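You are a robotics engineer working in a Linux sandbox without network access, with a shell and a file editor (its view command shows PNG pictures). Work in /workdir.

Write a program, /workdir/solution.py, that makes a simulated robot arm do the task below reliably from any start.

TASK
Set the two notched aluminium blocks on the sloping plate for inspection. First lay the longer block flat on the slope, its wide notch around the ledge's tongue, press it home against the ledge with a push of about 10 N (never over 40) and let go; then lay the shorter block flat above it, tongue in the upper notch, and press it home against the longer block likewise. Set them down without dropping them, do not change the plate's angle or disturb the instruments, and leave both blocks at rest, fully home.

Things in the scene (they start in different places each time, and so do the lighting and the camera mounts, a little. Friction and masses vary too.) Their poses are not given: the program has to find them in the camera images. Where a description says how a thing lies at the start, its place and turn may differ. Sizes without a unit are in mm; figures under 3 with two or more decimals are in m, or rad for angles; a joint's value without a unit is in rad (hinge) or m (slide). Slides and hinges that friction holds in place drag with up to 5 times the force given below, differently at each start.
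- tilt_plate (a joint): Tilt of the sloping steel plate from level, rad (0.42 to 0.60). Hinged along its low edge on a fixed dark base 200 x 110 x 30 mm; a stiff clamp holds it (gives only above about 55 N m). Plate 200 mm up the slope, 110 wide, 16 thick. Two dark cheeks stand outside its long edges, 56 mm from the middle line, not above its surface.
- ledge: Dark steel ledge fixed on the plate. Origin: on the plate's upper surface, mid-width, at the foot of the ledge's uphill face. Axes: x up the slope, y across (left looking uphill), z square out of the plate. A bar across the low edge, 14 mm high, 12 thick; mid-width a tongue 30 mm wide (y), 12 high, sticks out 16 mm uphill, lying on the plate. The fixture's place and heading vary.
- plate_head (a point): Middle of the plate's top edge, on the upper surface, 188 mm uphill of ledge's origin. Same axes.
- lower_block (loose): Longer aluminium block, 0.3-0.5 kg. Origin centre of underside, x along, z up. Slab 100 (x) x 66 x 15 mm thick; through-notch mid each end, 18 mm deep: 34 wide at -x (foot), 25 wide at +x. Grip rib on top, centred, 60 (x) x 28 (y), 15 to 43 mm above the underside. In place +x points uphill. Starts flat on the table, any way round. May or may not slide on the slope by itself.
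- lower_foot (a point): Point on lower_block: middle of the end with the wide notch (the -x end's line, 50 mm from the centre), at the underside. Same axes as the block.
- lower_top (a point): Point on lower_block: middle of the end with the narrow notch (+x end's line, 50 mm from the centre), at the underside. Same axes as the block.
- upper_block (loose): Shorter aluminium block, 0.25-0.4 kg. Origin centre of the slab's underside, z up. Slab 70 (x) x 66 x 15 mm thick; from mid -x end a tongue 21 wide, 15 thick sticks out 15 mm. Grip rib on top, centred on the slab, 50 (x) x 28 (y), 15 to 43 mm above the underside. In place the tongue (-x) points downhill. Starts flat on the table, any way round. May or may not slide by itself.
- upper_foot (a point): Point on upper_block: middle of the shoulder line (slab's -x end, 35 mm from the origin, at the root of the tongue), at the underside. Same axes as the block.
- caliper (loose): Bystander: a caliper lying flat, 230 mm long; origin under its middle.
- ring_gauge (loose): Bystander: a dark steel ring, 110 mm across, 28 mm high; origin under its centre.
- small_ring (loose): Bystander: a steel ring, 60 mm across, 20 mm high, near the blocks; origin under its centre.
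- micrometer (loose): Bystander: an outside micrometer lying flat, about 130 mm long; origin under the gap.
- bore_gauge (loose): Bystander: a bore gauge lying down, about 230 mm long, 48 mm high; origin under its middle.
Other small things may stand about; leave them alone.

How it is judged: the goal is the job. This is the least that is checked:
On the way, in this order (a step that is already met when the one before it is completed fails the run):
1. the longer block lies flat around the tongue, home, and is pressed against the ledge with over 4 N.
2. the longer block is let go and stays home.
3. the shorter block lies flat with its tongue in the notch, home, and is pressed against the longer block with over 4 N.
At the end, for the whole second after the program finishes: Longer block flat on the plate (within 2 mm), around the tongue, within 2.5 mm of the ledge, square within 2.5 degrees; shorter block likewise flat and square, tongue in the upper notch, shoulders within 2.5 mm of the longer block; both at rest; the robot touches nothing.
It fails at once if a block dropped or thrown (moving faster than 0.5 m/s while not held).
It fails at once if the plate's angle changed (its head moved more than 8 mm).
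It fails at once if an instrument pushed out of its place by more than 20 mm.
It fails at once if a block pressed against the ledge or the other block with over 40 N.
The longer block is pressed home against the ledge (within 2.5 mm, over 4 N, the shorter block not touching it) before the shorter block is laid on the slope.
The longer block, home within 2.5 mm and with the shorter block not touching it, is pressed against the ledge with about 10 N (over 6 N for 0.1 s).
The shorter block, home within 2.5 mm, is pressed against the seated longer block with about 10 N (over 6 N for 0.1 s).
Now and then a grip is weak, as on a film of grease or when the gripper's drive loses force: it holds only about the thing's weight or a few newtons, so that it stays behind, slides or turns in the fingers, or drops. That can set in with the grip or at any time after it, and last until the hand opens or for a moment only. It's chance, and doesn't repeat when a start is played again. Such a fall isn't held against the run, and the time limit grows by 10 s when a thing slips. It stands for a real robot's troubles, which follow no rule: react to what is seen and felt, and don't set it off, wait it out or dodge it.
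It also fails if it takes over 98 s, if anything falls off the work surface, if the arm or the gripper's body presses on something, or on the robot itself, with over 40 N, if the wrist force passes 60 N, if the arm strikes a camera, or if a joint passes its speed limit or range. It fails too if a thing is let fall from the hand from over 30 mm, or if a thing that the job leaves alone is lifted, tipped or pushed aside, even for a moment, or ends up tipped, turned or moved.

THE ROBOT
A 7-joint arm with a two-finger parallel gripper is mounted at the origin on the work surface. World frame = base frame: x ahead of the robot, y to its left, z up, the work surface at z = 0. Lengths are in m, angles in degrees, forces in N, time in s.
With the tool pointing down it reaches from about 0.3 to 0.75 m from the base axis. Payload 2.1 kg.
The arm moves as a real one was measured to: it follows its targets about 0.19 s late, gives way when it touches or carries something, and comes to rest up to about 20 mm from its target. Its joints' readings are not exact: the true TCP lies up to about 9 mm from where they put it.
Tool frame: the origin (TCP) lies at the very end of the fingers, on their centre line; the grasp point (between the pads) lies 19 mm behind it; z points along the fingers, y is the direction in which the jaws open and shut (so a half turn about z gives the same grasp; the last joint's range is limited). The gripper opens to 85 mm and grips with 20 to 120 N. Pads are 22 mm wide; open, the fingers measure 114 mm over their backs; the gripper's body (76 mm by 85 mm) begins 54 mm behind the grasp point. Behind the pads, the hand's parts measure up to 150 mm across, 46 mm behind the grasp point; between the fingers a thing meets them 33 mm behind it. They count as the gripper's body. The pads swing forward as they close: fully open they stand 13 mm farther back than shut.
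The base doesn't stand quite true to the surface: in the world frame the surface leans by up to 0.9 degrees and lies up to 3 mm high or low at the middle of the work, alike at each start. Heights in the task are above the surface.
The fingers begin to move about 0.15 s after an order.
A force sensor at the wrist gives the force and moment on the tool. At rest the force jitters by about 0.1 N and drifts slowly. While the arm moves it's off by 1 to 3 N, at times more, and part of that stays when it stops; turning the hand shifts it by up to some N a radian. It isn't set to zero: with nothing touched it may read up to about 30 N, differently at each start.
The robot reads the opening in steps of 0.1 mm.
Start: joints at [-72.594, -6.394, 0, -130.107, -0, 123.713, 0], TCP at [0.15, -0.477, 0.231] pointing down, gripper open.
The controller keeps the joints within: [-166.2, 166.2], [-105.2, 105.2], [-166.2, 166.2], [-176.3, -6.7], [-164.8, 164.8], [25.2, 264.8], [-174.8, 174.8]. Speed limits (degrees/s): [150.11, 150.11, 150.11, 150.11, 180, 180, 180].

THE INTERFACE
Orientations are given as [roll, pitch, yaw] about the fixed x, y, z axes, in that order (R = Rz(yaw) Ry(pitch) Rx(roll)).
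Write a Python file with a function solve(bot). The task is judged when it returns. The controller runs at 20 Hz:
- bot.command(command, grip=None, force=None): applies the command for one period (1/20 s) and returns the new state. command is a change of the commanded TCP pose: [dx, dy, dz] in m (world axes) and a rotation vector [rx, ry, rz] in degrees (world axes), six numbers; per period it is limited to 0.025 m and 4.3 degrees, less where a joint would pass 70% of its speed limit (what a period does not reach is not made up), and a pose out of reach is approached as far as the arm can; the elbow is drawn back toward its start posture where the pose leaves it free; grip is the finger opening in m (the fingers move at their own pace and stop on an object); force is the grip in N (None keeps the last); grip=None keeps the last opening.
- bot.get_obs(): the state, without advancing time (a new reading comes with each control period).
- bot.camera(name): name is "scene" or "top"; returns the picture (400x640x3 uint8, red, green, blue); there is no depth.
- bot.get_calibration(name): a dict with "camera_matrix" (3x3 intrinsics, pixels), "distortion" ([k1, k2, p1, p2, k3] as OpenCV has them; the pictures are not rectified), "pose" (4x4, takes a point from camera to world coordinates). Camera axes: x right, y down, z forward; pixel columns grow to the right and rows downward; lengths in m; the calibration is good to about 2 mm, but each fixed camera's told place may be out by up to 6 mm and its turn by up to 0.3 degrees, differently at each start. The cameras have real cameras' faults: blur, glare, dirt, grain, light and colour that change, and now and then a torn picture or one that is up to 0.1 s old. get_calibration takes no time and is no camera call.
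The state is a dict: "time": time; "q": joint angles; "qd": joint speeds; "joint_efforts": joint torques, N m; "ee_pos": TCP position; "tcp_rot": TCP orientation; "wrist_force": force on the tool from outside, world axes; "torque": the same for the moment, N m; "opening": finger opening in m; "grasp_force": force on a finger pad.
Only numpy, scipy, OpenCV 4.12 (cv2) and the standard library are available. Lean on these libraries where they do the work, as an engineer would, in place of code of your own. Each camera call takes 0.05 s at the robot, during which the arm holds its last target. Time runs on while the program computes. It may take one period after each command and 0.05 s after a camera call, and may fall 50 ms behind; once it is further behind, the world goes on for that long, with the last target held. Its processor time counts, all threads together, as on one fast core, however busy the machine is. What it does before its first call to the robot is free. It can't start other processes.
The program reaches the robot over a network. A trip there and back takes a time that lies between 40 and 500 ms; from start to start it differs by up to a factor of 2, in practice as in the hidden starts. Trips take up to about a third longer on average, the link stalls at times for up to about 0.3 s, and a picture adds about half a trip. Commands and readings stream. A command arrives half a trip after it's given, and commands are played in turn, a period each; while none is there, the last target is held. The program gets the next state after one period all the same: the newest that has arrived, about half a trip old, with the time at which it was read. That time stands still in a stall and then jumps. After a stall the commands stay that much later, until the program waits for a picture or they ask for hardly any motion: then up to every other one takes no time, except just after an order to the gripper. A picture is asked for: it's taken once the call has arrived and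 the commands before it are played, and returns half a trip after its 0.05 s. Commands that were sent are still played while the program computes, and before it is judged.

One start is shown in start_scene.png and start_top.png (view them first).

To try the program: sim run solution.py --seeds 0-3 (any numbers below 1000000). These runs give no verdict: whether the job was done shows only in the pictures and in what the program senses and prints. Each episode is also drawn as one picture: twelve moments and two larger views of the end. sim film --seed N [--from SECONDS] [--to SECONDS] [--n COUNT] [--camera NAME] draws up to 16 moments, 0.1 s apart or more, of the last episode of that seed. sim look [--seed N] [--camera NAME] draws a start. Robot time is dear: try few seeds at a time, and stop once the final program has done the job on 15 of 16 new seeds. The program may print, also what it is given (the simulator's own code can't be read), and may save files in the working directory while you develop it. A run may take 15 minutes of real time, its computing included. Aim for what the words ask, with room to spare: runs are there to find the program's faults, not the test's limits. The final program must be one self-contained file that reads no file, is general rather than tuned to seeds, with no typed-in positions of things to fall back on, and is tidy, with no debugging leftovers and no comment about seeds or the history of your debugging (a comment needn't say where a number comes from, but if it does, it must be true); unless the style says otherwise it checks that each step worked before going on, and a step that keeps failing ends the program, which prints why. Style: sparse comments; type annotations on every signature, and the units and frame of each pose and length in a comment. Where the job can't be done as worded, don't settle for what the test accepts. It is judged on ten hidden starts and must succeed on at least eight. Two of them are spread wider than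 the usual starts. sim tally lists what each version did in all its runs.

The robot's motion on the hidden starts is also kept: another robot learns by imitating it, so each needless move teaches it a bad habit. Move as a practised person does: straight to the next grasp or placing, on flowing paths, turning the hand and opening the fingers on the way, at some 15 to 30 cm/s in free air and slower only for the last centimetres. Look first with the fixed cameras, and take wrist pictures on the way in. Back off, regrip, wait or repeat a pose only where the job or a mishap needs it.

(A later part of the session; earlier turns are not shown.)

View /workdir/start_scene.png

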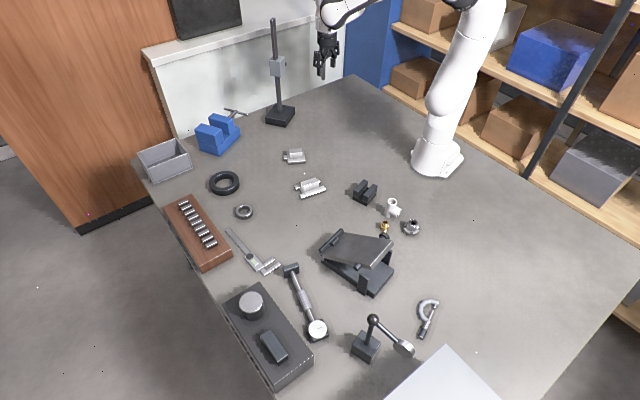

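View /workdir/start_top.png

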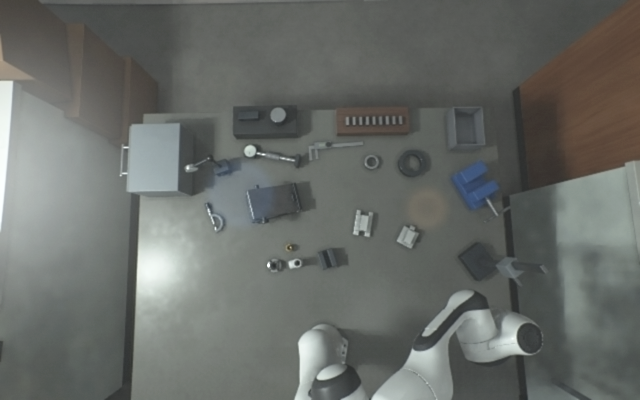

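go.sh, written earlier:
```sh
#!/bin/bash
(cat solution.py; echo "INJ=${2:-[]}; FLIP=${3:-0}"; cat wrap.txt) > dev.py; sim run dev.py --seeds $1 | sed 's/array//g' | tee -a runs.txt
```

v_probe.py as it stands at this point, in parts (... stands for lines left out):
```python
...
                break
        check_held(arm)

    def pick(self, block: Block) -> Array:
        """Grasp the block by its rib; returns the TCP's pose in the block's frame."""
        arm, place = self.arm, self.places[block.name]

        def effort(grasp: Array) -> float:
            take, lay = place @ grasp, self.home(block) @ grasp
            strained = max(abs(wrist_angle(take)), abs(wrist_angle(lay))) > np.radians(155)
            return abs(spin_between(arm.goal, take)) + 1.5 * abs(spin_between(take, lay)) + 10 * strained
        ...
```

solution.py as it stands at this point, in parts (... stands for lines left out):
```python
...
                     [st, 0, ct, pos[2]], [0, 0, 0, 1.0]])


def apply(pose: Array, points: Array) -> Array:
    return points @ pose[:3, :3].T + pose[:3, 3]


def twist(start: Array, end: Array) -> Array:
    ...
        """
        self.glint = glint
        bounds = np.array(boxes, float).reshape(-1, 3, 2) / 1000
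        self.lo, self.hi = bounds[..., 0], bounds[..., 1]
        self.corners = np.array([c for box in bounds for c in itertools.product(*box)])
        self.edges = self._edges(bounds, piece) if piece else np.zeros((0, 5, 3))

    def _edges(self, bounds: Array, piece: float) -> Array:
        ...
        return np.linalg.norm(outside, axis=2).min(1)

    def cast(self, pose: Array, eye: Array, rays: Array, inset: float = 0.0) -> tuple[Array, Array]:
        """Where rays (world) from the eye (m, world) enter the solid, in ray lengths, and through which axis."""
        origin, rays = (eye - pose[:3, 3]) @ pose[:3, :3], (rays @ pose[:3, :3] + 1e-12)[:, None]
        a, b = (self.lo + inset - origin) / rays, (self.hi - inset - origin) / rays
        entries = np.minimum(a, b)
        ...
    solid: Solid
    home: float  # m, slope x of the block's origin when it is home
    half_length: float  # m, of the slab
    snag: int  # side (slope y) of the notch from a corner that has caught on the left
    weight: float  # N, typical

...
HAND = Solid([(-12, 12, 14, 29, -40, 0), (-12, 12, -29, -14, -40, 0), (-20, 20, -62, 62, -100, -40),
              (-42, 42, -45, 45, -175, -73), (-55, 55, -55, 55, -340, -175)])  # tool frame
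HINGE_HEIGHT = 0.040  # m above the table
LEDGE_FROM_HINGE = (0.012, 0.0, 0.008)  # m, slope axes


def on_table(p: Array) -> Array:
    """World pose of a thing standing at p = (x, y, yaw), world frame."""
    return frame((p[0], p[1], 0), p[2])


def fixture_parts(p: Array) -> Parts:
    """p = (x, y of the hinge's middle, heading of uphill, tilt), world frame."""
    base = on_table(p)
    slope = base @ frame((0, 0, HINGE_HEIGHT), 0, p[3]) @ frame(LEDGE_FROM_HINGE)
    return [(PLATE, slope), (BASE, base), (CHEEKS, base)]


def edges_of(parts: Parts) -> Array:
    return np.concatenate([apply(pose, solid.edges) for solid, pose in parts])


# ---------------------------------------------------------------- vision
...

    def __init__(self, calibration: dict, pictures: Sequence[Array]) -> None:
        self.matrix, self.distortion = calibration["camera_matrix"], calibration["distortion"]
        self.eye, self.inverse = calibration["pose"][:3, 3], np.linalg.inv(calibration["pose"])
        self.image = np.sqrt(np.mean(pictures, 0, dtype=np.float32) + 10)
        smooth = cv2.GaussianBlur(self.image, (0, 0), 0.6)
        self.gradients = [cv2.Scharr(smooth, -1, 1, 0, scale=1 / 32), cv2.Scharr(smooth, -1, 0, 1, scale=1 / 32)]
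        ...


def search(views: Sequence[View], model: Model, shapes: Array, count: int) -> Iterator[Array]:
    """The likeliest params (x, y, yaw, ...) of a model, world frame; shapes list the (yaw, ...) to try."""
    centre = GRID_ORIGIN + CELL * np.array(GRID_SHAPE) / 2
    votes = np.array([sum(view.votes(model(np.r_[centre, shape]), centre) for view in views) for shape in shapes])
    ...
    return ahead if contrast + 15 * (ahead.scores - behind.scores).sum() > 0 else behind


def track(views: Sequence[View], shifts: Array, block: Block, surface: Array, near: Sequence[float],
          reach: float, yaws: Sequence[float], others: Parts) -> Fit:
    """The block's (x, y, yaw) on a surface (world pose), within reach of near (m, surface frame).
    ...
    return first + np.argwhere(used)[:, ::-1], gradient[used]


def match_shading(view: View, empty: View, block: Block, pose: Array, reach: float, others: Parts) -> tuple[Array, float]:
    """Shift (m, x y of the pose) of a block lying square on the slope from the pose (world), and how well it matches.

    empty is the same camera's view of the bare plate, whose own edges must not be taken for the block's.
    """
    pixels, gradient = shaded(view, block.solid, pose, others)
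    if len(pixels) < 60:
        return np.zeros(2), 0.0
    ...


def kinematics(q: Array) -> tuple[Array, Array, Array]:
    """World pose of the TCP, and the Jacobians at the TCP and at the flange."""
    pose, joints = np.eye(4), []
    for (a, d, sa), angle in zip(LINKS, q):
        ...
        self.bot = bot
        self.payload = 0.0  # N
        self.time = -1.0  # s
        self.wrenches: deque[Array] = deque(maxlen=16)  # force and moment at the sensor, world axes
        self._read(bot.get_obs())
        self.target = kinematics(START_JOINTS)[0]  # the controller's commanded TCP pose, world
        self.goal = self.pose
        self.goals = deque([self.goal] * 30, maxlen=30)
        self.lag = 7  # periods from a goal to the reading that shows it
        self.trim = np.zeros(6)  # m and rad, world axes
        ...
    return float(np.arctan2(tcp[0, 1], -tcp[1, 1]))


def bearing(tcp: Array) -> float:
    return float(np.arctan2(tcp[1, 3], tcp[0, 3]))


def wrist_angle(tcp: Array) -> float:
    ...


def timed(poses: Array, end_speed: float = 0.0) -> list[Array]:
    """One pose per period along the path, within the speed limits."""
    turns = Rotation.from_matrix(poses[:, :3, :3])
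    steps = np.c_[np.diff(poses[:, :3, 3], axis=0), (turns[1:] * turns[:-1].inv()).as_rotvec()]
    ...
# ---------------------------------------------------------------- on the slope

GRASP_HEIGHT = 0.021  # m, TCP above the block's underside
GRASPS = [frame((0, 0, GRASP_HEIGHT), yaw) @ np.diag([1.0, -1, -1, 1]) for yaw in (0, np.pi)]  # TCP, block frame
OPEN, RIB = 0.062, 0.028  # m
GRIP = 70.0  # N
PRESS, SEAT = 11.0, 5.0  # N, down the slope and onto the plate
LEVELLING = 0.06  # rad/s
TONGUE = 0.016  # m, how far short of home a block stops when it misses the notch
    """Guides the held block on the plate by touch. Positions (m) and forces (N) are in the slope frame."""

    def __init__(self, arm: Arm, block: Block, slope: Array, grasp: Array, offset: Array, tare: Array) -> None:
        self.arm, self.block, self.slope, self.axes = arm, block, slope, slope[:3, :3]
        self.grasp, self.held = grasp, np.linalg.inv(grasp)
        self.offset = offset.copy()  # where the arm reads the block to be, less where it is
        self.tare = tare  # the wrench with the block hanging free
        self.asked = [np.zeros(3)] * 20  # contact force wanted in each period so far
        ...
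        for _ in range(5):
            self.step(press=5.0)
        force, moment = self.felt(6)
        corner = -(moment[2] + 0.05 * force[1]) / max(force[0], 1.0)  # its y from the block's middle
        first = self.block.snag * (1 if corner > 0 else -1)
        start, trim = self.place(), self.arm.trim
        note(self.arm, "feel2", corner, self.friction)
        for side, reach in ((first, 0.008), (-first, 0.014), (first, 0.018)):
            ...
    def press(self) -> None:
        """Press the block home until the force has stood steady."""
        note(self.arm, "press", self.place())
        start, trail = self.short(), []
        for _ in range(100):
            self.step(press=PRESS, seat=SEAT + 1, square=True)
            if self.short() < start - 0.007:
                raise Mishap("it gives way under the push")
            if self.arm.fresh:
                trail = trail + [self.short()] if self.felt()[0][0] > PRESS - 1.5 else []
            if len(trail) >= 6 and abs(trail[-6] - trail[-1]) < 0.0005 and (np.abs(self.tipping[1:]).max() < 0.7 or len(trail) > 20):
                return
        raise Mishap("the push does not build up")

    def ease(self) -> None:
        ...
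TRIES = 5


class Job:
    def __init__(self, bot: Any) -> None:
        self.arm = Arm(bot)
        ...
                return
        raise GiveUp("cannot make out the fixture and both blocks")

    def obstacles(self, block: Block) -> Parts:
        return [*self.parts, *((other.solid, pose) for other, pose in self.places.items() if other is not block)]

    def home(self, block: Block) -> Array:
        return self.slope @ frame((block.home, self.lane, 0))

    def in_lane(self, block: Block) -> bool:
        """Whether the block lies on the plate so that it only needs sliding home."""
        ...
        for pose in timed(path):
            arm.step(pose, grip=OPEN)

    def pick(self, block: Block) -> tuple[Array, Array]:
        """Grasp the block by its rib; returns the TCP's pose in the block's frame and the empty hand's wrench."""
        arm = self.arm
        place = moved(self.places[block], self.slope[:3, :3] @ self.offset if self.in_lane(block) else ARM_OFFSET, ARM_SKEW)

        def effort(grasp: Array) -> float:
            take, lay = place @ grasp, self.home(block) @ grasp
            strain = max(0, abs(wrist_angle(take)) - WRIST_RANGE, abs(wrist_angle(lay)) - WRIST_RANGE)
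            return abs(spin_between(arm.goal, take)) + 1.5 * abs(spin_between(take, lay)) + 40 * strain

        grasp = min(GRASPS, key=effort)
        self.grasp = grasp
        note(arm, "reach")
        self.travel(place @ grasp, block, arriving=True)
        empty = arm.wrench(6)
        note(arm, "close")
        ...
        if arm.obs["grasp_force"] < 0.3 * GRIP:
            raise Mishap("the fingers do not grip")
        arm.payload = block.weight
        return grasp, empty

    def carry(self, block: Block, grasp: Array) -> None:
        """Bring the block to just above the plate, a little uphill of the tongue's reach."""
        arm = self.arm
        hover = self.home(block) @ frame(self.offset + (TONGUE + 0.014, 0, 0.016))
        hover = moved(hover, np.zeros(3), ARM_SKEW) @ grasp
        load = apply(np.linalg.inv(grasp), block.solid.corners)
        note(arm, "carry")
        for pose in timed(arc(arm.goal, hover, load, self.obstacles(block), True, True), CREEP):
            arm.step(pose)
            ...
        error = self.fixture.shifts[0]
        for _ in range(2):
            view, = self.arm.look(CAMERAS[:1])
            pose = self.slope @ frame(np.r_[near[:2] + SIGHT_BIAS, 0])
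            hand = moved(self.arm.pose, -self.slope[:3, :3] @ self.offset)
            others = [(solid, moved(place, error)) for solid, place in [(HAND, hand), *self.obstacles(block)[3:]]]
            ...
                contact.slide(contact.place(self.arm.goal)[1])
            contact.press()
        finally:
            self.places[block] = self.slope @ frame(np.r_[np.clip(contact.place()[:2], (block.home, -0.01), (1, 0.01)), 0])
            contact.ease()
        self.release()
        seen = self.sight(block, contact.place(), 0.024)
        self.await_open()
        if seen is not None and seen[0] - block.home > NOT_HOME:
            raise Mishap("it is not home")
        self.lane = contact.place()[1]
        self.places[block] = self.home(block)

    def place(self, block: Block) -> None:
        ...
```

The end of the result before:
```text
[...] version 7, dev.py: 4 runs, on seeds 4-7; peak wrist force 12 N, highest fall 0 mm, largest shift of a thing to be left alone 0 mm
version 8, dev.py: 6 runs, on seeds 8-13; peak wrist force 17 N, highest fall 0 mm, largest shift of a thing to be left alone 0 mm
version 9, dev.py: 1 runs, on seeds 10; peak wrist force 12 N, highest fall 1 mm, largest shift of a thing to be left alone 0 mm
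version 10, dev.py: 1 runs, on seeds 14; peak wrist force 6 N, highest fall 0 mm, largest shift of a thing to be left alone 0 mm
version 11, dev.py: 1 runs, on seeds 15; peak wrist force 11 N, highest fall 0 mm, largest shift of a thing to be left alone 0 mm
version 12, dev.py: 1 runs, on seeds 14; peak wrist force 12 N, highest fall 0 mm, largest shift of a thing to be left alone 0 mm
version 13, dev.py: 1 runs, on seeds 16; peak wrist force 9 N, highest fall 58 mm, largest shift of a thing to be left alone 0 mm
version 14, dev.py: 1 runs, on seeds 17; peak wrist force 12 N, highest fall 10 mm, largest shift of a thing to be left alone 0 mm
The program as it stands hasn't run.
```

```bash
cd /workdir && cat -n solution.py | sed -n 262,285p; cat -n solution.py | sed -n '998,$p'; tail -60 runs.txt
```

```text
   262	
   263	class Fit(NamedTuple):
   264	    params: Array
   265	    shifts: Array  # m, world: where each camera sees the thing, less where params put it
   266	    scores: Array  # share of the edges found, per camera
   267	
   268	
   269	def shift_grid(axes: Array, reach: float) -> Array:
   270	    """Shifts (m, world) on a square grid spanned by the first two columns of axes."""
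   271	    steps = np.arange(-reach, reach + 1e-6, max(0.0015, reach / 25))
   272	    return np.array(list(itertools.product(steps, steps))) @ axes[:3, :2].T
   273	
   274	
   275	def refine(views: Sequence[View], model: Model, guess: Array, spread: Sequence[float],
   276	           shifts: Array, shift_spread: Optional[float], others: Parts = ()) -> Fit:
   277	    """Pull the model's edges onto the pictures' edges.
   278	
   279	    The spreads are prior standard deviations; without a shift_spread (m) the shifts stay as given.
   280	    """
   281	    n = len(guess)
   282	    state = np.concatenate([guess, shifts.ravel()])
   283	    prior = np.concatenate([guess, shifts.ravel() * (shift_spread is None)])
   284	    stiffness = np.concatenate([spread, np.full(shifts.size, shift_spread or 1e-5)]) ** -2.0
   285	    for reach in (2.0, 1.5, 1.0, 1.0):  # pixels
   998	
   999	    def place(self, block: Block) -> None:
  1000	        arm, lying = self.arm, self.in_lane(block)
  1001	        grasp, empty = self.pick(block)
  1002	        if lying:
  1003	            contact = Contact(arm, block, self.slope, grasp, self.offset, empty - np.r_[block.weight * UP, 0, 0, 0])
  1004	        else:
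  1005	            self.carry(block, grasp)
  1006	            contact = Contact(arm, block, self.slope, grasp, self.offset, arm.wrench(16))
  1007	            contact.touch_down()
  1008	        self.seat(block, contact)
  1009	
  1010	    def halt(self) -> None:
  1011	        """Brake smoothly."""
  1012	        arm = self.arm
  1013	        pace = twist(arm.goals[-2], arm.goals[-1])
  1014	        for share in np.linspace(1, 0, 2 + int(np.linalg.norm(pace[:3]) / DT ** 2 / (1.5 * ACCELERATION)))[1:]:
  1015	            arm.step(moved(arm.goal, share * pace[:3], share * pace[3:]))
  1016	
  1017	    def stayed(self, block: Block) -> bool:
  1018	        """Whether the scene camera shows the block about where it last lay; if so, updates its place."""
  1019	        if self.in_lane(block):
  1020	            seen = self.sight(block, (np.linalg.inv(self.slope) @ self.places[block])[:3, 3], 0.03)
  1021	            if seen is not None:
  1022	                self.places[block] = self.slope @ frame(seen)
  1023	            return seen is not None
  1024	        first = self.first_seen[block]
  1025	        views = self.arm.look(CAMERAS[:1])
  1026	        fit = track(views, first.shifts[:1], block, self.places[block], (0, 0), 0.018, [-0.15, 0, 0.15],
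  1027	                    [(HAND, self.arm.pose)])
  1028	        note(self.arm, "stayed", fit)
  1029	        if fit.scores[0] < max(SEEN, 0.8 * first.scores[0]):
  1030	            return False
  1031	        self.places[block] = self.places[block] @ on_table(fit.params)
  1032	        return True
  1033	
  1034	    def seek(self, block: Block) -> None:
  1035	        """Clear the cameras' view and find the block on the table or on the plate."""
  1036	        note(self.arm, "seek")
  1037	        last, others = self.arm.pose @ np.linalg.inv(self.grasp), self.obstacles(block)
  1038	        facing = last[:3, 0] @ self.slope[:3, :3]
  1039	        yaws = ALL_ROUND[np.cos(ALL_ROUND - np.arctan2(facing[1], facing[0])) > 0]
  1040	        self.travel(self.lookout, block, arriving=False)
  1041	
  1042	        def allowed(p: Array) -> bool:
  1043	            return bool(np.linalg.norm(p - last[:2, 3]) < 0.4 and np.linalg.norm(p - others[-1][1][:2, 3]) > 0.05)
  1044	
  1045	        for _ in range(2):
  1046	            views = self.arm.look(CAMERAS, 2)
  1047	            on_plate = track(views, self.fixture.shifts, block, self.slope, np.array([0.1, 0]), 0.08, yaws, others)
  1048	            found = [(on_plate, self.slope), (find_on_table(views, block, allowed), np.eye(4))]
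  1049	            note(self.arm, "sought", found[0][0], found[1][0])
  1050	            fit, surface = max((f for f in found if f[0]), key=lambda f: f[0].scores.sum())
  1051	            if fit.scores.mean() > SEEN:
  1052	                self.places[block] = surface @ on_table(fit.params)
  1053	                return
  1054	        raise GiveUp(f"the {block.name} is not to be seen standing upright on the table or the plate")
  1055	
  1056	    def recover(self, block: Block, mishap: Mishap) -> None:
  1057	        """Let go and find out where the block now is."""
  1058	        between_fingers = holds_rib(self.arm)
  1059	        self.halt()
  1060	        self.release()
  1061	        self.await_open()
  1062	        if not self.stayed(block) and not between_fingers:
  1063	            self.seek(block)
  1064	        if isinstance(mishap, Misfit) and block is LONGER:
  1065	            self.places[block] = self.places[block] @ frame(yaw=np.pi)  # it must be the narrow notch that is downhill
  1066	
  1067	    def run(self) -> None:
  1068	        for block in (LONGER, SHORTER):
  1069	            for tries_left in reversed(range(TRIES)):
  1070	                try:
  1071	                    self.place(block)
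  1072	                    break
  1073	                except Mishap as mishap:
  1074	                    print(f"{block.name}: {mishap}")
  1075	                    if not tries_left:
  1076	                        raise GiveUp(f"the {block.name} failed {TRIES} times") from mishap
  1077	                    self.recover(block, mishap)
  1078	        start = self.arm.goal
  1079	        note(self.arm, "away")
  1080	        for pose in timed(curve(start, [], moved(start, -0.08 * start[:3, 2]))):
  1081	            self.arm.step(pose)
  1082	
  1083	
  1084	def solve(bot: Any) -> None:
  1085	    try:
  1086	        Job(bot).run()
  1087	        print("Both blocks are home.")
  1088	    except GiveUp as reason:
  1089	        print(f"Stopped: {reason}.")
  printed:
    2.1 fit (([0.6651, 0.1221, 1.8618, 0.5454]), ([0.63, 0.57])) (([ 0.5402, -0.3204,  2.2525]), ([0.47, 0.71])) (([ 0.6021, -0.1894,  5.0403]), ([0.54, 0.75])) 7
    10.2 seen (([0.0799, 0.0004]), 0.34) [ 0.0779 -0.001   0.0062]
    12.1 press [0.0511 0.0008 0.0004]
    INJECT loose 12.0667 [0.6558 0.1489 0.1024]
    longer block: it gives way under the push
    13.9 seen (([ 0.052 , -0.0002]), 0.33) [0.05   0.0008 0.    ]
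    15.6 seen (([ 0.0513, -0.0004]), 0.38) [0.0523 0.0006 0.0006]
    16.4 press [ 0.051  -0.0008  0.0002]
    18.1 seen (([0.05, 0.  ]), 0.38) [ 0.051  -0.0008  0.0004]
    INJECT stay 20.6417 [ 0.5974 -0.1935  0.025 ]
    shorter block: it is not in the fingers
    23.4 stayed (([ 0.0004, -0.004 ,  0.014 ]), ([0.53]))
    31.3 seen (([ 0.1794, -0.0043]), 0.4) [ 0.1634 -0.0039  0.0032]
    34.0 press [0.1364 0.0001 0.0005]
    36.0 seen (([0.1383, 0.0002]), 0.54) [0.1363 0.     0.0008]
    Both blocks are home.
    logs/r179921977765.pkl
seed 14 drawn, picture: /workdir/pics/film_30_14.png
1 run
seed 16: ran (27.01 s, 2.32 s of it while the program computed)
  peaks (forces smoothed over 0.04 s; joint_speed as a share of its limit): {'wrist_N': 8.66, 'joint_speed': 0.41}
  printed:
    2.3 fit (([0.6138, 0.126 , 1.4512, 0.5415]), ([0.49, 0.57])) (([ 0.4459, -0.2495,  0.0737]), ([0.35, 0.75])) (([ 0.5052, -0.0752,  1.3654]), ([0.66, 0.66])) 7
    INJECT drop 6.7 [ 0.4733 -0.1817  0.1251]
    longer block: it is not in the fingers
    8.5 stayed (([0.0025, 0.0191, 0.1547]), ([0.03]))
    14.2 sought (([ 0.1433, -0.0619,  6.1798]), ([0.21, 0.29])) (([ 0.6813, -0.0376,  2.7311]), ([0.42, 0.54]))
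    longer block: it is not in the fingers
    19.0 stayed (([-0.0019, -0.0057,  0.0063]), ([0.38]))
    23.9 sought (([ 0.1432, -0.0625,  6.1942]), ([0.22, 0.28])) (([ 0.7897, -0.0945,  1.5167]), ([0.27, 0.27]))
    25.2 sought (([ 0.1443, -0.0617,  6.1531]), ([0.22, 0.28])) (([0.7247, 0.2058, 7.7241]), ([0.22, 0.29]))
    Stopped: the longer block is not to be seen standing upright on the table or the plate.
    logs/r179921985645.pkl
seed 16 drawn, picture: /workdir/pics/film_31_16.png
1 run
seed 17: ran (37.82 s, 1.79 s of it while the program computed)
  peaks (forces smoothed over 0.04 s; joint_speed as a share of its limit): {'wrist_N': 12.0, 'joint_speed': 0.48}
  printed:
    2.3 fit (([0.5934, 0.0803, 1.464 , 0.5005]), ([0.69, 0.68])) (([ 0.408 , -0.3622,  0.746 ]), ([0.63, 0.74])) (([ 0.4979, -0.0149,  4.9193]), ([0.6 , 0.69])) 8
    INJECT drop 8.3833 [0.591  0.1245 0.139 ]
    9.9 seen (([0.07  , 0.0006]), 0.65) [ 0.081  -0.0038  0.016 ]
    11.5 press [ 0.0546 -0.0013  0.0007]
    13.2 seen (([0.0546, 0.0007]), 0.74) [ 0.0546 -0.0007  0.0008]
    INJECT drop 19.425 [0.5999 0.1965 0.1808]
    20.8 seen (([ 0.1596, -0.0006]), 0.51) [ 0.1666 -0.0026  0.0166]
    23.7 feel [ 0.1578 -0.0001  0.0007]
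    23.9 feel2 0.009928197537067807 0.6
    25.2 in [ 0.1535 -0.007   0.0005] False
    26.4 press [ 0.1461 -0.0088  0.0008]
    28.8 seen (([ 0.1427, -0.0034]), 0.76) [ 0.1457 -0.0072  0.0008]
    shorter block: it is not home
    29.7 seen (([ 0.1417, -0.0013]), 0.78) [ 0.1447 -0.0075 -0.    ]
    31.7 seen (([ 0.1421, -0.0008]), 0.78) [ 0.1411 -0.0016 -0.0009]
    32.6 press [ 0.1418 -0.0019  0.0005]
    34.8 seen (([ 0.1417, -0.0006]), 0.78) [ 0.1417 -0.002   0.0001]
    Both blocks are home.
    logs/r179921994926.pkl
seed 17 drawn, picture: /workdir/pics/film_32_17.png
1 run
```

```bash
cd /workdir && cat t14.py; cat ends.py; cat tab.py; timeout 900 python3 t14.py 2>&1 | tail -70
```

```text
from dbg import *
import time
C=pickle.load(open('held.pkl','rb')); rng=np.random.default_rng(1)
def up(v):
    gx,gy=(cv2.cvtColor(g, cv2.COLOR_RGB2GRAY) for g in v.gradients); sc=1/np.sqrt(gx*gx+gy*gy+max(.12,2.5*v.noise)**2); v.slopes=cv2.merge([gx*sc,gy*sc]); return v
for off in (0,-.015,.015):
  E=[];t0=time.time()
  for c in C:
    near=np.array([c['t'][0]+off,c['dv']])+rng.normal(0,.003,2); sh=c['fx'].shifts[0]; B=getattr(S,c['B'])
    oth=[(S.HAND,S.moved(c['P'],sh-S.ARM_OFFSET))]+([(S.LONGER.solid,S.moved(c['sl']@S.frame((.05,0,0)),sh))] if B is S.SHORTER else [])
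    d,s=S.match_shading(up(c['V']),up(c['R']),B,S.moved(c['sl']@S.frame((*(near+S.SIGHT_BIAS),0)),sh),.024,oth); p=near+d
    E.append([(p[0]-c['t'][0])*1e3,(p[1]-c['dv'])*1e3,s,(p[1]-c['t'][1])*1e3])
  E=np.array(E); print(off,(time.time()-t0)/len(C),E[:,:2].mean(0),E[:,:2].std(0),np.sort(E[:,2])[:4],E[np.isfinite(E[:,3]),3].round(1)); print(E[:,0].round().astype(int))
  if off==0: print([(c['f'],c['B'][0],c['j'],round(e[1],1)) for c,e in zip(C,E) if c['j']==0 and c['B']=='LONGER'])
for f in sorted(glob.glob('logs/r*.pkl'))[1:]:
    L=load(f)['L']; x=np.array([l['x'][0] for l in L if l['tag']=='slide' and l['x'] is not None]); print(round(np.median(x[:,0]/x[:,2]),2),end=' ')
from dbg import *
import sys
ims=[]
for f in sorted(glob.glob('logs/r*.pkl'))[-int(sys.argv[1]):]:
    D=load(f); fx=S.Fit(*D['N'][0][2][0]); parts=S.fixture_parts(fx.params); sl=parts[0][1]
    im=overlay(D['looks'][-1][1][0],parts,0,half=38,z=6,at=S.apply(sl,np.array([.09,0,.02])),draw=0); cv2.putText(im,f[-10:-4],(5,20),0,.6,(0,0,255),2); ims.append(im)
cv2.imwrite('z2.png',grid(ims,4))
from dbg import *
import sys
def truth(D):
    fx=S.Fit(*D['N'][0][2][0]); sl=S.fixture_parts(fx.params)[0][1]; R=sl[:3,:3]; L=D['L']; out=[]
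    starts=[n[0] for n in D['N'] if n[1]=='carry']+[len(L)]
    for a,b in zip(starts,starts[1:]):
        seg=L[a:b]; g=pose(L[a-1])
        def rel(l):
            P=pose(l)[:3,:3]@np.diag([1,-1,-1.]); sg=1 if P[:,0]@R[:,0]>0 else -1
            return S.Rotation.from_matrix(R.T@P@np.diag([sg,sg,1.])).as_rotvec(degrees=True),sg
        sld=[l for l in seg if l['tag']=='slide']; pr=[l for l in seg if l['tag']=='press']
        if not pr: continue
        loc=np.array([(l['ee_pos']-sl[:3,3])@R for l in sld]); k=np.polyfit(loc[:,0],loc[:,2],1)[0]
        r=np.mean([rel(l)[0] for l in sld[len(sld)//2:]],0); r[2]=rel(pr[-1])[0][2]
        sg=rel(pr[-1])[1]
        out.append(dict(dtilt=np.degrees(k),rot=r,sg=sg,home=(pr[-1]['ee_pos']-sl[:3,3])@R*1e3,grasp=g,gyaw=np.degrees(S.heading(g)),lean=np.degrees(np.cross(g[:3,2],S.UP))[:2]))
    return fx,out
if __name__=='__main__':
  for f in sorted(glob.glob('logs/r*.pkl'))[-int(sys.argv[1]):]:
    fx,o=truth(load(f)); print(f[-10:-4],fx.params,(fx.shifts*1e3).round(1).ravel())
    for x in o: print('   dtilt %.1f'%x['dtilt'],'rot',x['rot'].round(1),'home',x['home'].round(1),x['sg'],'grasp',x['grasp'][:3,3].round(4),'yaw %.0f'%x['gyaw'],x['lean'].round(1))
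0 0.20047171676860137 [-0.1561  1.2703] [2.1594 1.9706] [0.4398 0.4671 0.4813 0.4926] [ 1.3  2.2 -1.2 -0.4 -0.2 -0.  -1.3 -0.5]
[-1  0 -2  0  2  2  5  4  1  3  2  1  2  0  5  0  0 -1  0  0 -1  0  0  0  1  0  0  1  1  1  1  0  0  1  2  1  2  2  0  1 -5 -2 -6 -6  0  1  1  2 -2 -1 -2 -2 -1 -2 -2 -3 -4 -2 -2 -2 -2 -2 -3 -3  2  2  2  1]
[('171952', 'L', 0, np.float64(1.5)), ('173810', 'L', 0, np.float64(-0.7)), ('173833', 'L', 0, np.float64(0.5)), ('173870', 'L', 0, np.float64(-0.1)), ('817720', 'L', 0, np.float64(-0.3)), ('818191', 'L', 0, np.float64(1.2)), ('818882', 'L', 0, np.float64(-1.3)), ('818903', 'L', 0, np.float64(2.5)), ('859156', 'L', 0, np.float64(-0.6)), ('859484', 'L', 0, np.float64(0.7)), ('860795', 'L', 0, np.float64(2.0)), ('866813', 'L', 0, np.float64(1.0)), ('867228', 'L', 0, np.float64(0.9)), ('867251', 'L', 0, np.float64(0.5))]
-0.015 0.09078071047278012 [0.3535 1.2542] [2.1997 2.1037] [0.4564 0.474  0.4892 0.4973] [ 2.   1.5 -0.3 -0.2 -0.8 -0.4 -1.7 -0.3]
[-1  1 -1  1  3  2  5  4  2  3  2  2  2  2  5  1  1  0  1  0 -1  1  0  0  1  2  1  1  1  1  1  0 -1  2  3  1  3  3  0  1 -4 -1 -6 -5  2  3  2  3 -2 -2 -1 -2 -3 -1 -1 -3 -2 -1 -2 -3 -2 -2 -3 -2  2  2  2  2]
0.015 0.1396180461434757 [-0.6354  1.2065] [2.0249 2.0844] [0.3871 0.4299 0.4314 0.4329] [ 0.4  1.5 -0.4  0.  -0.6 -1.1 -1.4 -0.1]
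[-1 -1 -2  0  2  1  4  4  1  1  0  0  1  0  4  0 -1 -1  0 -1 -2 -1  0 -1 -1 -1  0  0  0 -1  0  0 -1  1  2  1  1  1 -1  0 -5 -2 -7 -5  0  1  0  1 -4 -3 -2 -2 -2 -2 -2 -2 -3 -1 -2 -3 -3 -3 -3 -4  1  2  1  1]
0.19 0.25 0.21 0.25 0.18 0.25 0.22 0.21 0.18 0.18 0.14 0.15 0.2 0.26 0.18 0.21 0.18 0.23 Traceback (most recent call last):
  File "/workdir/t14.py", line 16, in <module>
    L=load(f)['L']; x=np.array([l['x'][0] for l in L if l['tag']=='slide' and l['x'] is not None]); print(round(np.median(x[:,0]/x[:,2]),2),end=' ')
                                                                                                                          ~^^^^^
IndexError: too many indices for array: array is 1-dimensional, but 2 were indexed
```

```bash
cd /workdir && python3 tab.py 21 2>&1 | cut -c1-110
```

```text
166750 [0.5078 0.1313 1.6502 0.4344] [-0.9  1.7 -1.8  0.9 -1.8 -2.8]
   dtilt 0.5 rot [-1.6 -0.3 -1.4] home [55.1 -6.5 24.2] -1 grasp [ 0.5487 -0.059   0.0192] yaw 50 [-0.1 -0. ]
   dtilt -0.4 rot [-1.  -0.2  0.1] home [142.9 -26.5  27.9] -1 grasp [ 0.4672 -0.371   0.02  ] yaw -73 [0.1 0.
171952 [0.5078 0.1313 1.6502 0.4344] [-0.9  1.7 -1.8  0.9 -1.8 -2.8]
   dtilt -0.0 rot [-1.1 -0.4  0.1] home [41.7  0.8 24.9] -1 grasp [ 0.5477 -0.0594  0.0209] yaw 50 [-0.1  0. ]
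   dtilt 0.3 rot [-1.2 -0.1 -0.1] home [133.1  -1.3  28.8] -1 grasp [ 0.4688 -0.3711  0.0218] yaw -73 [-0.1 -0
173810 [0.4983 0.1109 1.2397 0.5561] [-4.2  5.2 -4.3  4.1 -5.2  0.5]
   dtilt -1.1 rot [-0.2  2.5  0.6] home [47.5 -0.4 26. ] 1 grasp [ 0.5645 -0.194   0.0219] yaw 15 [-0.2 -0.1]
   dtilt -0.7 rot [-0.3  2.1  0.5] home [131.2  -0.8  23.8] 1 grasp [ 0.5707 -0.0444  0.0225] yaw 16 [-0.1 -0.
173833 [0.6427 0.0531 1.9251 0.5157] [ 5.  -3.3 -1.  -5.1  3.2 -4.1]
   dtilt -2.5 rot [-0.4  3.9  0.6] home [36.4  1.5 28.2] 1 grasp [ 0.5379 -0.2428  0.0212] yaw -13 [-0.1  0.1]
   dtilt -2.5 rot [0.  5.  0.5] home [125.2  -0.7  24.1] 1 grasp [ 0.5878 -0.0786  0.0231] yaw 25 [-0.  -0.4]
173870 [0.4975 0.1763 1.1742 0.5992] [-3.8 -0.7  6.   3.9  0.8  0.2]
   dtilt -0.8 rot [-0.1  2.7  0.8] home [44.7 -2.8 25.9] 1 grasp [ 0.5262 -0.0717  0.0221] yaw 10 [-0.2 -0.1]
   dtilt -1.6 rot [-0.9  3.5  1. ] home [117.7  -4.9  26.2] -1 grasp [ 0.6003 -0.3629  0.0235] yaw 69 [-0.1 -0
817720 [0.5932 0.029  1.3477 0.4882] [-3.7  3.   1.3  3.7 -3.  -2.3]
   dtilt -0.1 rot [-0.8  0.5  0.7] home [44.6 -3.5 26.7] -1 grasp [ 0.5116 -0.2077  0.0208] yaw -0 [-0.1  0.1]
   dtilt -0.1 rot [-0.1  0.9  0.4] home [131.   -2.6  25.2] -1 grasp [ 0.5844 -0.0839  0.0227] yaw -110 [ 0.2 
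818191 [0.4807 0.1452 1.4715 0.6149] [ 3.8  1.3 -0.  -3.8 -1.3  0.7]
   dtilt -0.5 rot [-1.1  1.3 -0. ] home [37.9  0.9 24.5] -1 grasp [ 0.5589 -0.4041  0.0193] yaw 45 [0.  0.1]
   dtilt 0.3 rot [-0.6  1.   0.6] home [130.2   0.6  22.8] -1 grasp [ 0.6133 -0.0036  0.0216] yaw -18 [ 0.3 -0
818882 [0.4809 0.2088 1.2347 0.5392] [-2.4 -2.2  1.8  2.4  2.2  0.4]
   dtilt 1.1 rot [-0.1  1.4  0.7] home [40.1 -6.7 23.8] -1 grasp [ 0.5389 -0.0289  0.0206] yaw -145 [-0.2  0.2
   dtilt -0.4 rot [-1.1  0.7  0.8] home [132.6  -9.1  26.7] 1 grasp [ 0.4903 -0.2103  0.0219] yaw -119 [-0.1 -
818903 [ 0.4948 -0.0011  1.395   0.441 ] [ 1.4 -1.9  1.9 -1.4  1.9 -1.7]
   dtilt -0.2 rot [-0.4 -1.6  0.5] home [49.4  2.  24.2] 1 grasp [ 0.5708 -0.1757  0.0207] yaw -111 [-0.1  0.2
   dtilt 0.1 rot [-0.2  1.3  0.4] home [132.9   1.6  24.7] 1 grasp [ 0.6517 -0.2788  0.0207] yaw 48 [ 0.  -0.2
859156 [0.6254 0.1024 1.7937 0.5685] [-4.3  2.  -1.8  4.3 -2.1  1.1]
   dtilt -0.8 rot [-0.4  1.8  0.1] home [33.5  4.5 27.7] -1 grasp [ 0.573  -0.3214  0.0209] yaw 21 [-0.6 -0.6]
   dtilt -0.7 rot [-1.   2.1 -0.1] home [129.7   4.3  26.9] 1 grasp [ 0.4955 -0.0218  0.0225] yaw 18 [-0.6 -0.
859484 [0.4708 0.1937 1.1978 0.4521] [ 2.6 -1.3 -0.5 -2.5  1.3  2.4]
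   dtilt 0.4 rot [-0.8  0.6  0.6] home [49.2 -7.1 26.1] -1 grasp [ 0.4557 -0.1958  0.0226] yaw -91 [-0.7 -0.7]
   dtilt 0.3 rot [-0.9 -0.5  0.5] home [133.5  -5.9  26.9] 1 grasp [ 0.4946 -0.4171  0.0225] yaw -40 [-0.5 -0.
860795 [0.5289 0.1275 1.8122 0.5639] [ 1.3 -0.3 -4.4 -1.3  0.2  0.6]
   dtilt 1.6 rot [-0.6 -1.5  0.1] home [49.5 -0.4 22.5] -1 grasp [0.556  0.0039 0.021 ] yaw 28 [-0.6 -0.5]
   dtilt 0.9 rot [-0.6 -0.8  0. ] home [133.6  -0.   27.8] 1 grasp [ 0.4633 -0.3157  0.022 ] yaw -96 [-0.7 -0.
866813 [0.5553 0.1414 1.3121 0.4878] [ 0.9 -2.2 -1.4 -0.9  2.2  2.8]
   dtilt 0.2 rot [-0.5  0.2  0.6] home [36.1 -3.6 28.5] 1 grasp [ 0.5203 -0.38    0.0212] yaw -123 [-0.6 -0.5]
   dtilt 0.5 rot [-0.5  0.2  0.7] home [124.3  -2.   27.3] -1 grasp [ 0.5779 -0.1487  0.0218] yaw 49 [-0.6 -0.
867228 [ 0.5754 -0.0195  1.278   0.5281] [ 1.8  1.8 -1.7 -1.7 -1.8  0.3]
   dtilt 1.8 rot [-0.4  0.4  0.6] home [40.3 -3.8 24.7] -1 grasp [ 0.5408 -0.1459  0.0224] yaw -22 [-0.7 -0.6]
   dtilt -0.3 rot [-0.1  1.3  1.7] home [120.1   2.3  26.8] -1 grasp [ 0.6312 -0.2383  0.022 ] yaw 30 [-0.7 -0
867251 [0.5093 0.1338 1.3846 0.451 ] [-6.1 -2.2  0.1  6.1  2.2 -2.2]
   dtilt -0.1 rot [-0.1  1.2  0.4] home [40.2  2.3 26.1] -1 grasp [ 0.5667 -0.0415  0.0205] yaw -36 [-0.7 -0.5
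   dtilt -0.2 rot [-0.8  2.   0.8] home [135.    3.1  28. ] -1 grasp [ 0.4937 -0.263   0.021 ] yaw -126 [-0.6 
944370 [ 0.5754 -0.0195  1.278   0.5281] [ 1.8  1.8 -1.7 -1.7 -1.8  0.3]
   dtilt -0.1 rot [0.1 1.  1.1] home [43.7 -2.9 26.9] -1 grasp [ 0.5416 -0.1414  0.0211] yaw -23 [-0.5 -0.6]
   dtilt 8.2 rot [-0.2  0.8  0.7] home [127.   -1.6  24.7] -1 grasp [ 0.6312 -0.2382  0.0219] yaw 30 [-0.7 -0.
951717 [0.6651 0.1221 1.8618 0.5454] [ 0.7  1.3 -0.2 -0.7 -1.3 -2.5]
   dtilt -0.6 rot [-0.4  1.6  0.3] home [37.4  1.3 31. ] -1 grasp [ 0.5393 -0.3276  0.0214] yaw -51 [-0.7 -0.5
962554 [0.5591 0.0903 1.2042 0.5372] [ 0.3  0.  -0.4 -0.3 -0.  -0.6]
   dtilt -0.3 rot [-0.8  1.4 -0.4] home [42.1 -4.7 23.8] 1 grasp [0.5578 0.1386 0.1035] yaw -111 [ 26.9 -10.8]
   dtilt -0.1 rot [-0.5  1.2  0.6] home [118.6  -2.6  25.8] -1 grasp [ 0.6427 -0.2928  0.0207] yaw 63 [-0.5 -0
977765 [0.6651 0.1221 1.8618 0.5454] [ 0.7  1.3 -0.2 -0.7 -1.3 -2.5]
   dtilt 8.1 rot [-0.2  1.   0.5] home [46.8  0.7 24.7] -1 grasp [ 0.5392 -0.3275  0.0211] yaw -51 [-0.7 -0.4]
   dtilt -0.4 rot [-0.8  1.1  0.4] home [115.3   1.8  27.9] 1 grasp [ 0.5981 -0.197   0.0208] yaw -70 [-0.8 -0
985645 [0.6138 0.126  1.4512 0.5415] [ 4.2  5.2 -5.5 -4.2 -5.2  1. ]
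994926 [0.5934 0.0803 1.464  0.5005] [ 6.6 -3.1 -4.1 -6.6  3.2  0.4]
   dtilt -2.2 rot [-0.5  0.3  1.1] home [59.7 -4.3 40.7] -1 grasp [ 0.409  -0.3683  0.0218] yaw -137 [-0.5 -0.
   dtilt 35.8 rot [-0.4  0.2  0.2] home [135.3  -5.3  23.1] 1 grasp [ 0.499  -0.0204  0.022 ] yaw -78 [-0.6 -0
```

```bash
cd /workdir && sim film --seed 16 --from 6.7 --to 8.2 --n 12 --camera scene
```

```text
picture: /workdir/pics/part_1_16.png
```

View /workdir/pics/part_1_16.png

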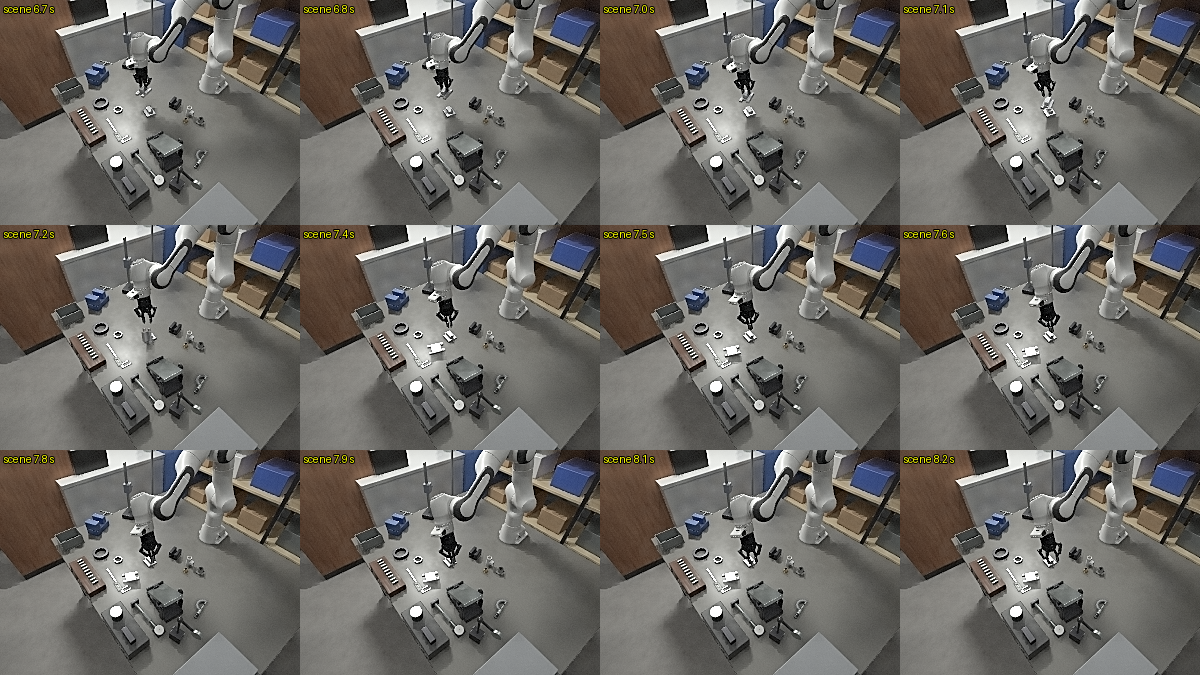

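```bash
cd /workdir && cp solution.py src.py && python3 - <<'EOF'
s=open('src.py').read()
def rep(a,b):
    global s
    assert s.count(a)==1,(s.count(a),a)
    s=s.replace(a,b)

rep('''def apply(pose: Array, points: Array) -> Array:
''','''def apply(pose: Array, points: Array) -> Array:
    """Points (m) of the pose's own frame, in its parent frame."""
''')
rep('''        self.lo, self.hi = bounds[..., 0], bounds[..., 1]
        self.corners = np.array([c for box in bounds for c in itertools.product(*box)])
''','''        self.lo, self.hi = bounds[..., 0], bounds[..., 1]  # m, own frame
        self.corners = np.array([c for box in bounds for c in itertools.product(*box)])  # m, own frame
''')
rep('''        """Where rays (world) from the eye (m, world) enter the solid, in ray lengths, and through which axis."""
''','''        """Where rays from the eye (m, world) enter the solid, in ray lengths, and across which of its axes.

        The solid stands at the pose (world), shrunk by inset (m).
        """
''')
rep("snag: int  # side (slope y) of the notch from a corner that has caught on the left",
    "dodge: int  # way to move along slope y when it has caught left of its middle")
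rep('''    """p = (x, y of the hinge's middle, heading of uphill, tilt), world frame."""''',
    '''    """p = (x, y of the hinge's middle in m, heading of uphill, tilt), world frame."""''')
rep('''    """World pose of a thing standing at p = (x, y, yaw), world frame."""''',
    '''    """Pose of a thing standing on a surface at p = (x, y in m, yaw), both in the surface's frame."""''')
s=s.replace("on_table(","standing(").replace("find_standing(","find_on_table(")
rep('''def edges_of(parts: Parts) -> Array:
''','''def edges_of(parts: Parts) -> Array:
    """Points (m, world) on the parts' edge pieces."""
''')
rep('''        self.eye, self.inverse = calibration["pose"][:3, 3], np.linalg.inv(calibration["pose"])
''','''        self.eye = calibration["pose"][:3, 3]  # m, world
        self.inverse = np.linalg.inv(calibration["pose"])  # world to camera
''')
rep('''    params: Array
''','''    params: Array  # the model's x, y (m), yaw and any further angles
''')
rep('''    """Shifts (m, world) on a square grid spanned by the first two columns of axes."""''',
    '''    """Shifts (m, world) up to reach (m) on a square grid spanned by the first two columns of axes."""''')
rep('''    """The likeliest params (x, y, yaw, ...) of a model, world frame; shapes list the (yaw, ...) to try."""''',
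    '''    """The likeliest params (x, y in m, yaw, ...) of a model, world frame; shapes list the (yaw, ...) to try."""''')
rep('''def track(views''','''def is_upright(views: Sequence[View], block: Block, fit: Fit) -> bool:
    """Whether a block found on the table looks more like standing on its slab than on its rib."""
    def model(p: Array) -> Parts:
        return [(block.solid, standing(p) @ frame((0, 0, 0.043)) @ FACE_DOWN)]

    overturned = best_of(settle(views, model, fit.params + (0, 0, turn), (0.03, 0.03, 0.2)) for turn in (0, np.pi))
    return bool(fit.scores.sum() > overturned.scores.sum())


def track(views''')
rep('''LEDGE_FROM_HINGE = (0.012, 0.0, 0.008)  # m, slope axes
''','''LEDGE_FROM_HINGE = (0.012, 0.0, 0.008)  # m, slope axes
FACE_DOWN = np.diag([1.0, -1, -1, 1])  # half a turn about x
''')
rep("@ np.diag([1.0, -1, -1, 1]) for yaw","@ FACE_DOWN for yaw")
rep('''def match_shading(view: View, empty: View, block: Block, pose: Array, reach: float, others: Parts) -> tuple[Array, float]:
    """Shift (m, x y of the pose) of a block lying square on the slope from the pose (world), and how well it matches.

    empty is the same camera's view of the bare plate, whose own edges must not be taken for the block's.
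''','''def match_shading(view: View, empty: View, block: Block, pose: Array, reach: float,
                  others: Parts) -> tuple[Array, float]:
    """Shift (m, slope x y) of a block lying square within reach (m) of the pose (world), and how well it matches.

    empty is the same camera's view of the bare plate, whose own edges must not be taken for the block's.
''')
rep('''    """World pose of the TCP, and the Jacobians at the TCP and at the flange."""''',
    '''    """World pose of the TCP for joint angles q, and the Jacobians (world axes) at the TCP and at the flange."""''')
rep('''        self.wrenches: deque[Array] = deque(maxlen=16)  # force and moment at the sensor, world axes
''','''        self.wrenches: deque[Array] = deque(maxlen=16)  # force and moment (N m) at the sensor, world axes
''')
rep('''        self.goal = self.pose
''','''        self.goal = self.pose  # where the TCP is meant to be, world
''')
rep('''def bearing(tcp: Array) -> float:
''','''def bearing(tcp: Array) -> float:
    """Direction of a TCP pose (world) from the base axis."""
''')
rep('''    """One pose per period along the path, within the speed limits."""''',
    '''    """One TCP pose (world) per period along the path, within the speed limits, ending at end_speed (m/s)."""''')
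rep('''OPEN, RIB = 0.062, 0.028  # m
''','''OPEN, RIB = 0.062, 0.028  # m, finger openings
''')
rep("PRESS, SEAT = 11.0, 5.0  # N, down the slope and onto the plate","PRESS, SEAT = 10.0, 5.0  # N, down the slope and onto the plate")
rep('''        self.arm, self.block, self.slope, self.axes = arm, block, slope, slope[:3, :3]
        self.grasp, self.held = grasp, np.linalg.inv(grasp)
''','''        self.arm, self.block = arm, block
        self.slope, self.axes = slope, slope[:3, :3]  # world
        self.grasp, self.held = grasp, np.linalg.inv(grasp)  # TCP in the block's frame, block in the tool frame
''')
rep('''        corner = -(moment[2] + 0.05 * force[1]) / max(force[0], 1.0)  # its y from the block's middle
        first = self.block.snag * (1 if corner > 0 else -1)
''','''        corner = -(moment[2] + 0.05 * force[1]) / max(force[0], 1.0)  # m, left of the block's middle
        first = self.block.dodge * (1 if corner > 0 else -1)
''')
rep('''        start, trail = self.short(), []
        for _ in range(100):
            self.step(press=PRESS, seat=SEAT + 1, square=True)
''','''        start, trail = self.short(), []
        push = PRESS + self.friction * SEAT
        for _ in range(100):
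            self.step(press=push, seat=SEAT + 1, square=True)
''')
rep('''self.felt()[0][0] > PRESS - 1.5 else []
            if len(trail) >= 6 and abs(trail[-6] - trail[-1]) < 0.0005 and (np.abs(self.tipping[1:]).max() < 0.7 or len(trail) > 20):
                return
''','''self.felt()[0][0] > push - 1.5 else []
            steady = len(trail) >= 6 and abs(trail[-6] - trail[-1]) < 0.0005
            if steady and (np.abs(self.tipping[1:]).max() < 0.7 or len(trail) > 20):
                return
''')
a=s.index('class Job:'); b=s.index('    def obstacles(self')
s=s[:a]+'''def survey(arm: Arm) -> tuple[View, Fit, dict[Block, Fit]]:
    """The scene camera's view of the bare plate, the fixture and both blocks."""
    for _ in range(3):
        views = arm.look(CAMERAS, 2)
        fixture = find_fixture(views)
        longer = find_on_table(views, LONGER, lambda p: True)
        shorter = longer and find_on_table(views, SHORTER, lambda p: np.linalg.norm(p - longer.params[:2]) > 0.06)
        note(arm, "fit", fixture, longer, shorter, arm.lag)
        if shorter and all(fit.scores.mean() > SEEN - 0.05 for fit in (fixture, longer, shorter)):
            return views[0], fixture, {LONGER: longer, SHORTER: shorter}
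    raise GiveUp("cannot make out the fixture and both blocks")


class Job:
    def __init__(self, bot: Any) -> None:
        self.arm = Arm(bot)
        self.lookout = self.arm.pose  # TCP pose (world) at which the arm hides nothing
        self.bare, self.fixture, self.first_seen = survey(self.arm)
        self.parts = fixture_parts(self.fixture.params)
        self.slope = self.parts[0][1]  # world pose
        self.places = {block: standing(fit.params) for block, fit in self.first_seen.items()}  # world poses
        self.offset = ARM_OFFSET @ self.slope[:3, :3]  # m, slope frame: the arm's reading, less the cameras'
        self.sight_bias = SIGHT_BIAS.copy()  # m, slope frame
        self.lane = 0.0  # m, slope y of the notch
        self.grasp = GRASPS[0]  # TCP pose in the frame of the block last grasped

'''+s[b:]
rep('''    def home(self, block: Block) -> Array:
''','''    def home(self, block: Block) -> Array:
        """World pose of the block when it is home."""
''')
rep('''    def pick(self, block: Block) -> tuple[Array, Array]:
        """Grasp the block by its rib; returns the TCP's pose in the block's frame and the empty hand's wrench."""
        arm = self.arm
        place = moved(self.places[block], self.slope[:3, :3] @ self.offset if self.in_lane(block) else ARM_OFFSET, ARM_SKEW)
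''','''    def pick(self, block: Block) -> Array:
        """Grasp the block by its rib; returns the empty hand's wrench (world axes)."""
        arm = self.arm
        offset = self.slope[:3, :3] @ self.offset if self.in_lane(block) else ARM_OFFSET  # m, world
        place = moved(self.places[block], offset, ARM_SKEW)
''')
rep('''        grasp = min(GRASPS, key=effort)
        self.grasp = grasp
''','''        self.grasp = min(GRASPS, key=effort)
''')
rep("self.travel(place @ grasp, block, arriving=True)","self.travel(place @ self.grasp, block, arriving=True)")
rep("        return grasp, empty\n","        return empty\n")
rep("def carry(self, block: Block, grasp: Array) -> None:","def carry(self, block: Block) -> None:")
rep('''        hover = moved(hover, np.zeros(3), ARM_SKEW) @ grasp
        load = apply(np.linalg.inv(grasp), block.solid.corners)
''','''        hover = moved(hover, np.zeros(3), ARM_SKEW) @ self.grasp  # TCP, world
        load = apply(np.linalg.inv(self.grasp), block.solid.corners)  # m, tool frame
''')
rep("frame(np.r_[near[:2] + SIGHT_BIAS, 0])","frame(np.r_[near[:2] + self.sight_bias, 0])")
rep('''        finally:
            self.places[block] = self.slope @ frame(np.r_[np.clip(contact.place()[:2], (block.home, -0.01), (1, 0.01)), 0])
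            contact.ease()
        self.release()
        seen = self.sight(block, contact.place(), 0.024)
        self.await_open()
        if seen is not None and seen[0] - block.home > NOT_HOME:
            raise Mishap("it is not home")
''','''        finally:
            left_at = np.clip(contact.place()[:2], (block.home, -0.01), (1, 0.01))  # m, slope frame
            self.places[block] = self.slope @ frame(np.r_[left_at, 0])
            contact.ease()
        self.release()
        seen = self.sight(block, contact.place(), 0.024)
        self.await_open()
        if seen is not None:
            short = seen[0] - block.home
            slipped = seen[0] - contact.place()[0] > 0.005
            if short > (NOT_HOME if slipped else 0.7 * TONGUE):
                raise Mishap("it is not home")
            self.sight_bias[0] += 0.7 * np.clip(short, -NOT_HOME, NOT_HOME)
''')
rep('''        arm, lying = self.arm, self.in_lane(block)
        grasp, empty = self.pick(block)
        if lying:
            contact = Contact(arm, block, self.slope, grasp, self.offset, empty - np.r_[block.weight * UP, 0, 0, 0])
        else:
            self.carry(block, grasp)
            contact = Contact(arm, block, self.slope, grasp, self.offset, arm.wrench(16))
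''','''        arm, lying = self.arm, self.in_lane(block)
        empty = self.pick(block)
        if lying:
            tare = empty - np.r_[block.weight * UP, 0, 0, 0]
            contact = Contact(arm, block, self.slope, self.grasp, self.offset, tare)
        else:
            self.carry(block)
            contact = Contact(arm, block, self.slope, self.grasp, self.offset, arm.wrench(16))
''')
rep('''        last, others = self.arm.pose @ np.linalg.inv(self.grasp), self.obstacles(block)
''','''        last = self.arm.pose @ np.linalg.inv(self.grasp)  # the block's world pose had it stayed in the hand
        others = self.obstacles(block)
''')
rep('''        def allowed(p: Array) -> bool:
            return bool(np.linalg.norm(p - last''','''        def allowed(p: Array) -> bool:  # m, world x y
            return bool(np.linalg.norm(p - last''')
rep("            if fit.scores.mean() > SEEN:\n","            if fit.scores.mean() > SEEN and (fit is on_plate or is_upright(views, block, fit)):\n")
rep('''        if isinstance(mishap, Misfit) and block is LONGER:
            self.places[block] = self.places[block] @ frame(yaw=np.pi)  # it must be the narrow notch that is downhill
''','''        if isinstance(mishap, Misfit) and block is LONGER:
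            self.places[block] = self.places[block] @ frame(yaw=np.pi)  # take the narrow notch to be downhill
''')
open('src.py','w').write(s)
EOF
cat > mk.py <<'EOF'
import re
s=open('src.py').read()
s=re.sub(r'def note\(.*?\n.*?\n\n\n','',s,count=1)
s=re.sub(r'^ *note\(.*\n','',s,flags=re.M)
assert 'note' not in s
open('solution.py','w').write(s)
EOF
python3 mk.py; sed -i 's/cat solution.py/cat src.py/' go.sh; awk 'length>120{print FILENAME": "FNR}' solution.py; python3 -m pyflakes solution.py 2>&1 | head; cat dbg.py; wc -l solution.py
sed -i 's/^        sv=Job.survey/        sv=Job.__init__/; s/def sv2(self): sv(self);/def sv2(self,b): sv(self,b);/; s/Job.survey=sv2/Job.__init__=sv2/' wrap.txt
```

```text
import numpy as np, cv2, pickle, glob
import solution as S
np.set_printoptions(precision=4,suppress=True,linewidth=220)
def pose(o):
    p=S.frame(o['ee_pos']);p[:3,:3]=S.Rotation.from_euler('xyz',o['tcp_rot'],degrees=True).as_matrix();return p
def overlay(v,parts,shift=0,half=48,z=6,others=(),at=None,draw=True):
    keep,n,L=v.visible(parts,others); e=S.edges_of(parts); px=v.project(e[keep]+shift)
    u,w=v.project(e.reshape(-1,3).mean(0) if at is None else at).astype(int)
    im=np.clip(v.image**2-10,0,255)[...,::-1]
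    im=cv2.getRectSubPix(np.ascontiguousarray(im),(2*half+1,2*half+1),(float(u),float(w)))
    im=(255*((im-im.min())/(im.max()-im.min()))**0.8).astype('u1')
    im=cv2.resize(im,None,fx=z,fy=z,interpolation=cv2.INTER_CUBIC)
    for p in px.reshape(-1,2) if draw else ():
        q=(p-[u-half,w-half]+0.5)*z-0.5
        cv2.circle(im,(int(round(q[0])),int(round(q[1]))),1,(0,0,255),-1)
    return im
def grid(ims,n):
    while len(ims)%n: ims.append(0*ims[0])
    return np.vstack([np.hstack(ims[i:i+n]) for i in range(0,len(ims),n)])
def load(k=-1):
    f=k if isinstance(k,str) else sorted(glob.glob('logs/r*.pkl'))[k]
    D=pickle.load(open(f,'rb')); G={}
    for n,i,o,im in D['I']: G.setdefault(i,{}).setdefault(n,[]).append((o,im))
    D['looks']=[(i,[S.View(D['cal'][n],[x[1] for x in g[n]]) for n in g],list(g.values())[-1][-1][0]) for i,g in G.items()]
    return D
1096 solution.py
```

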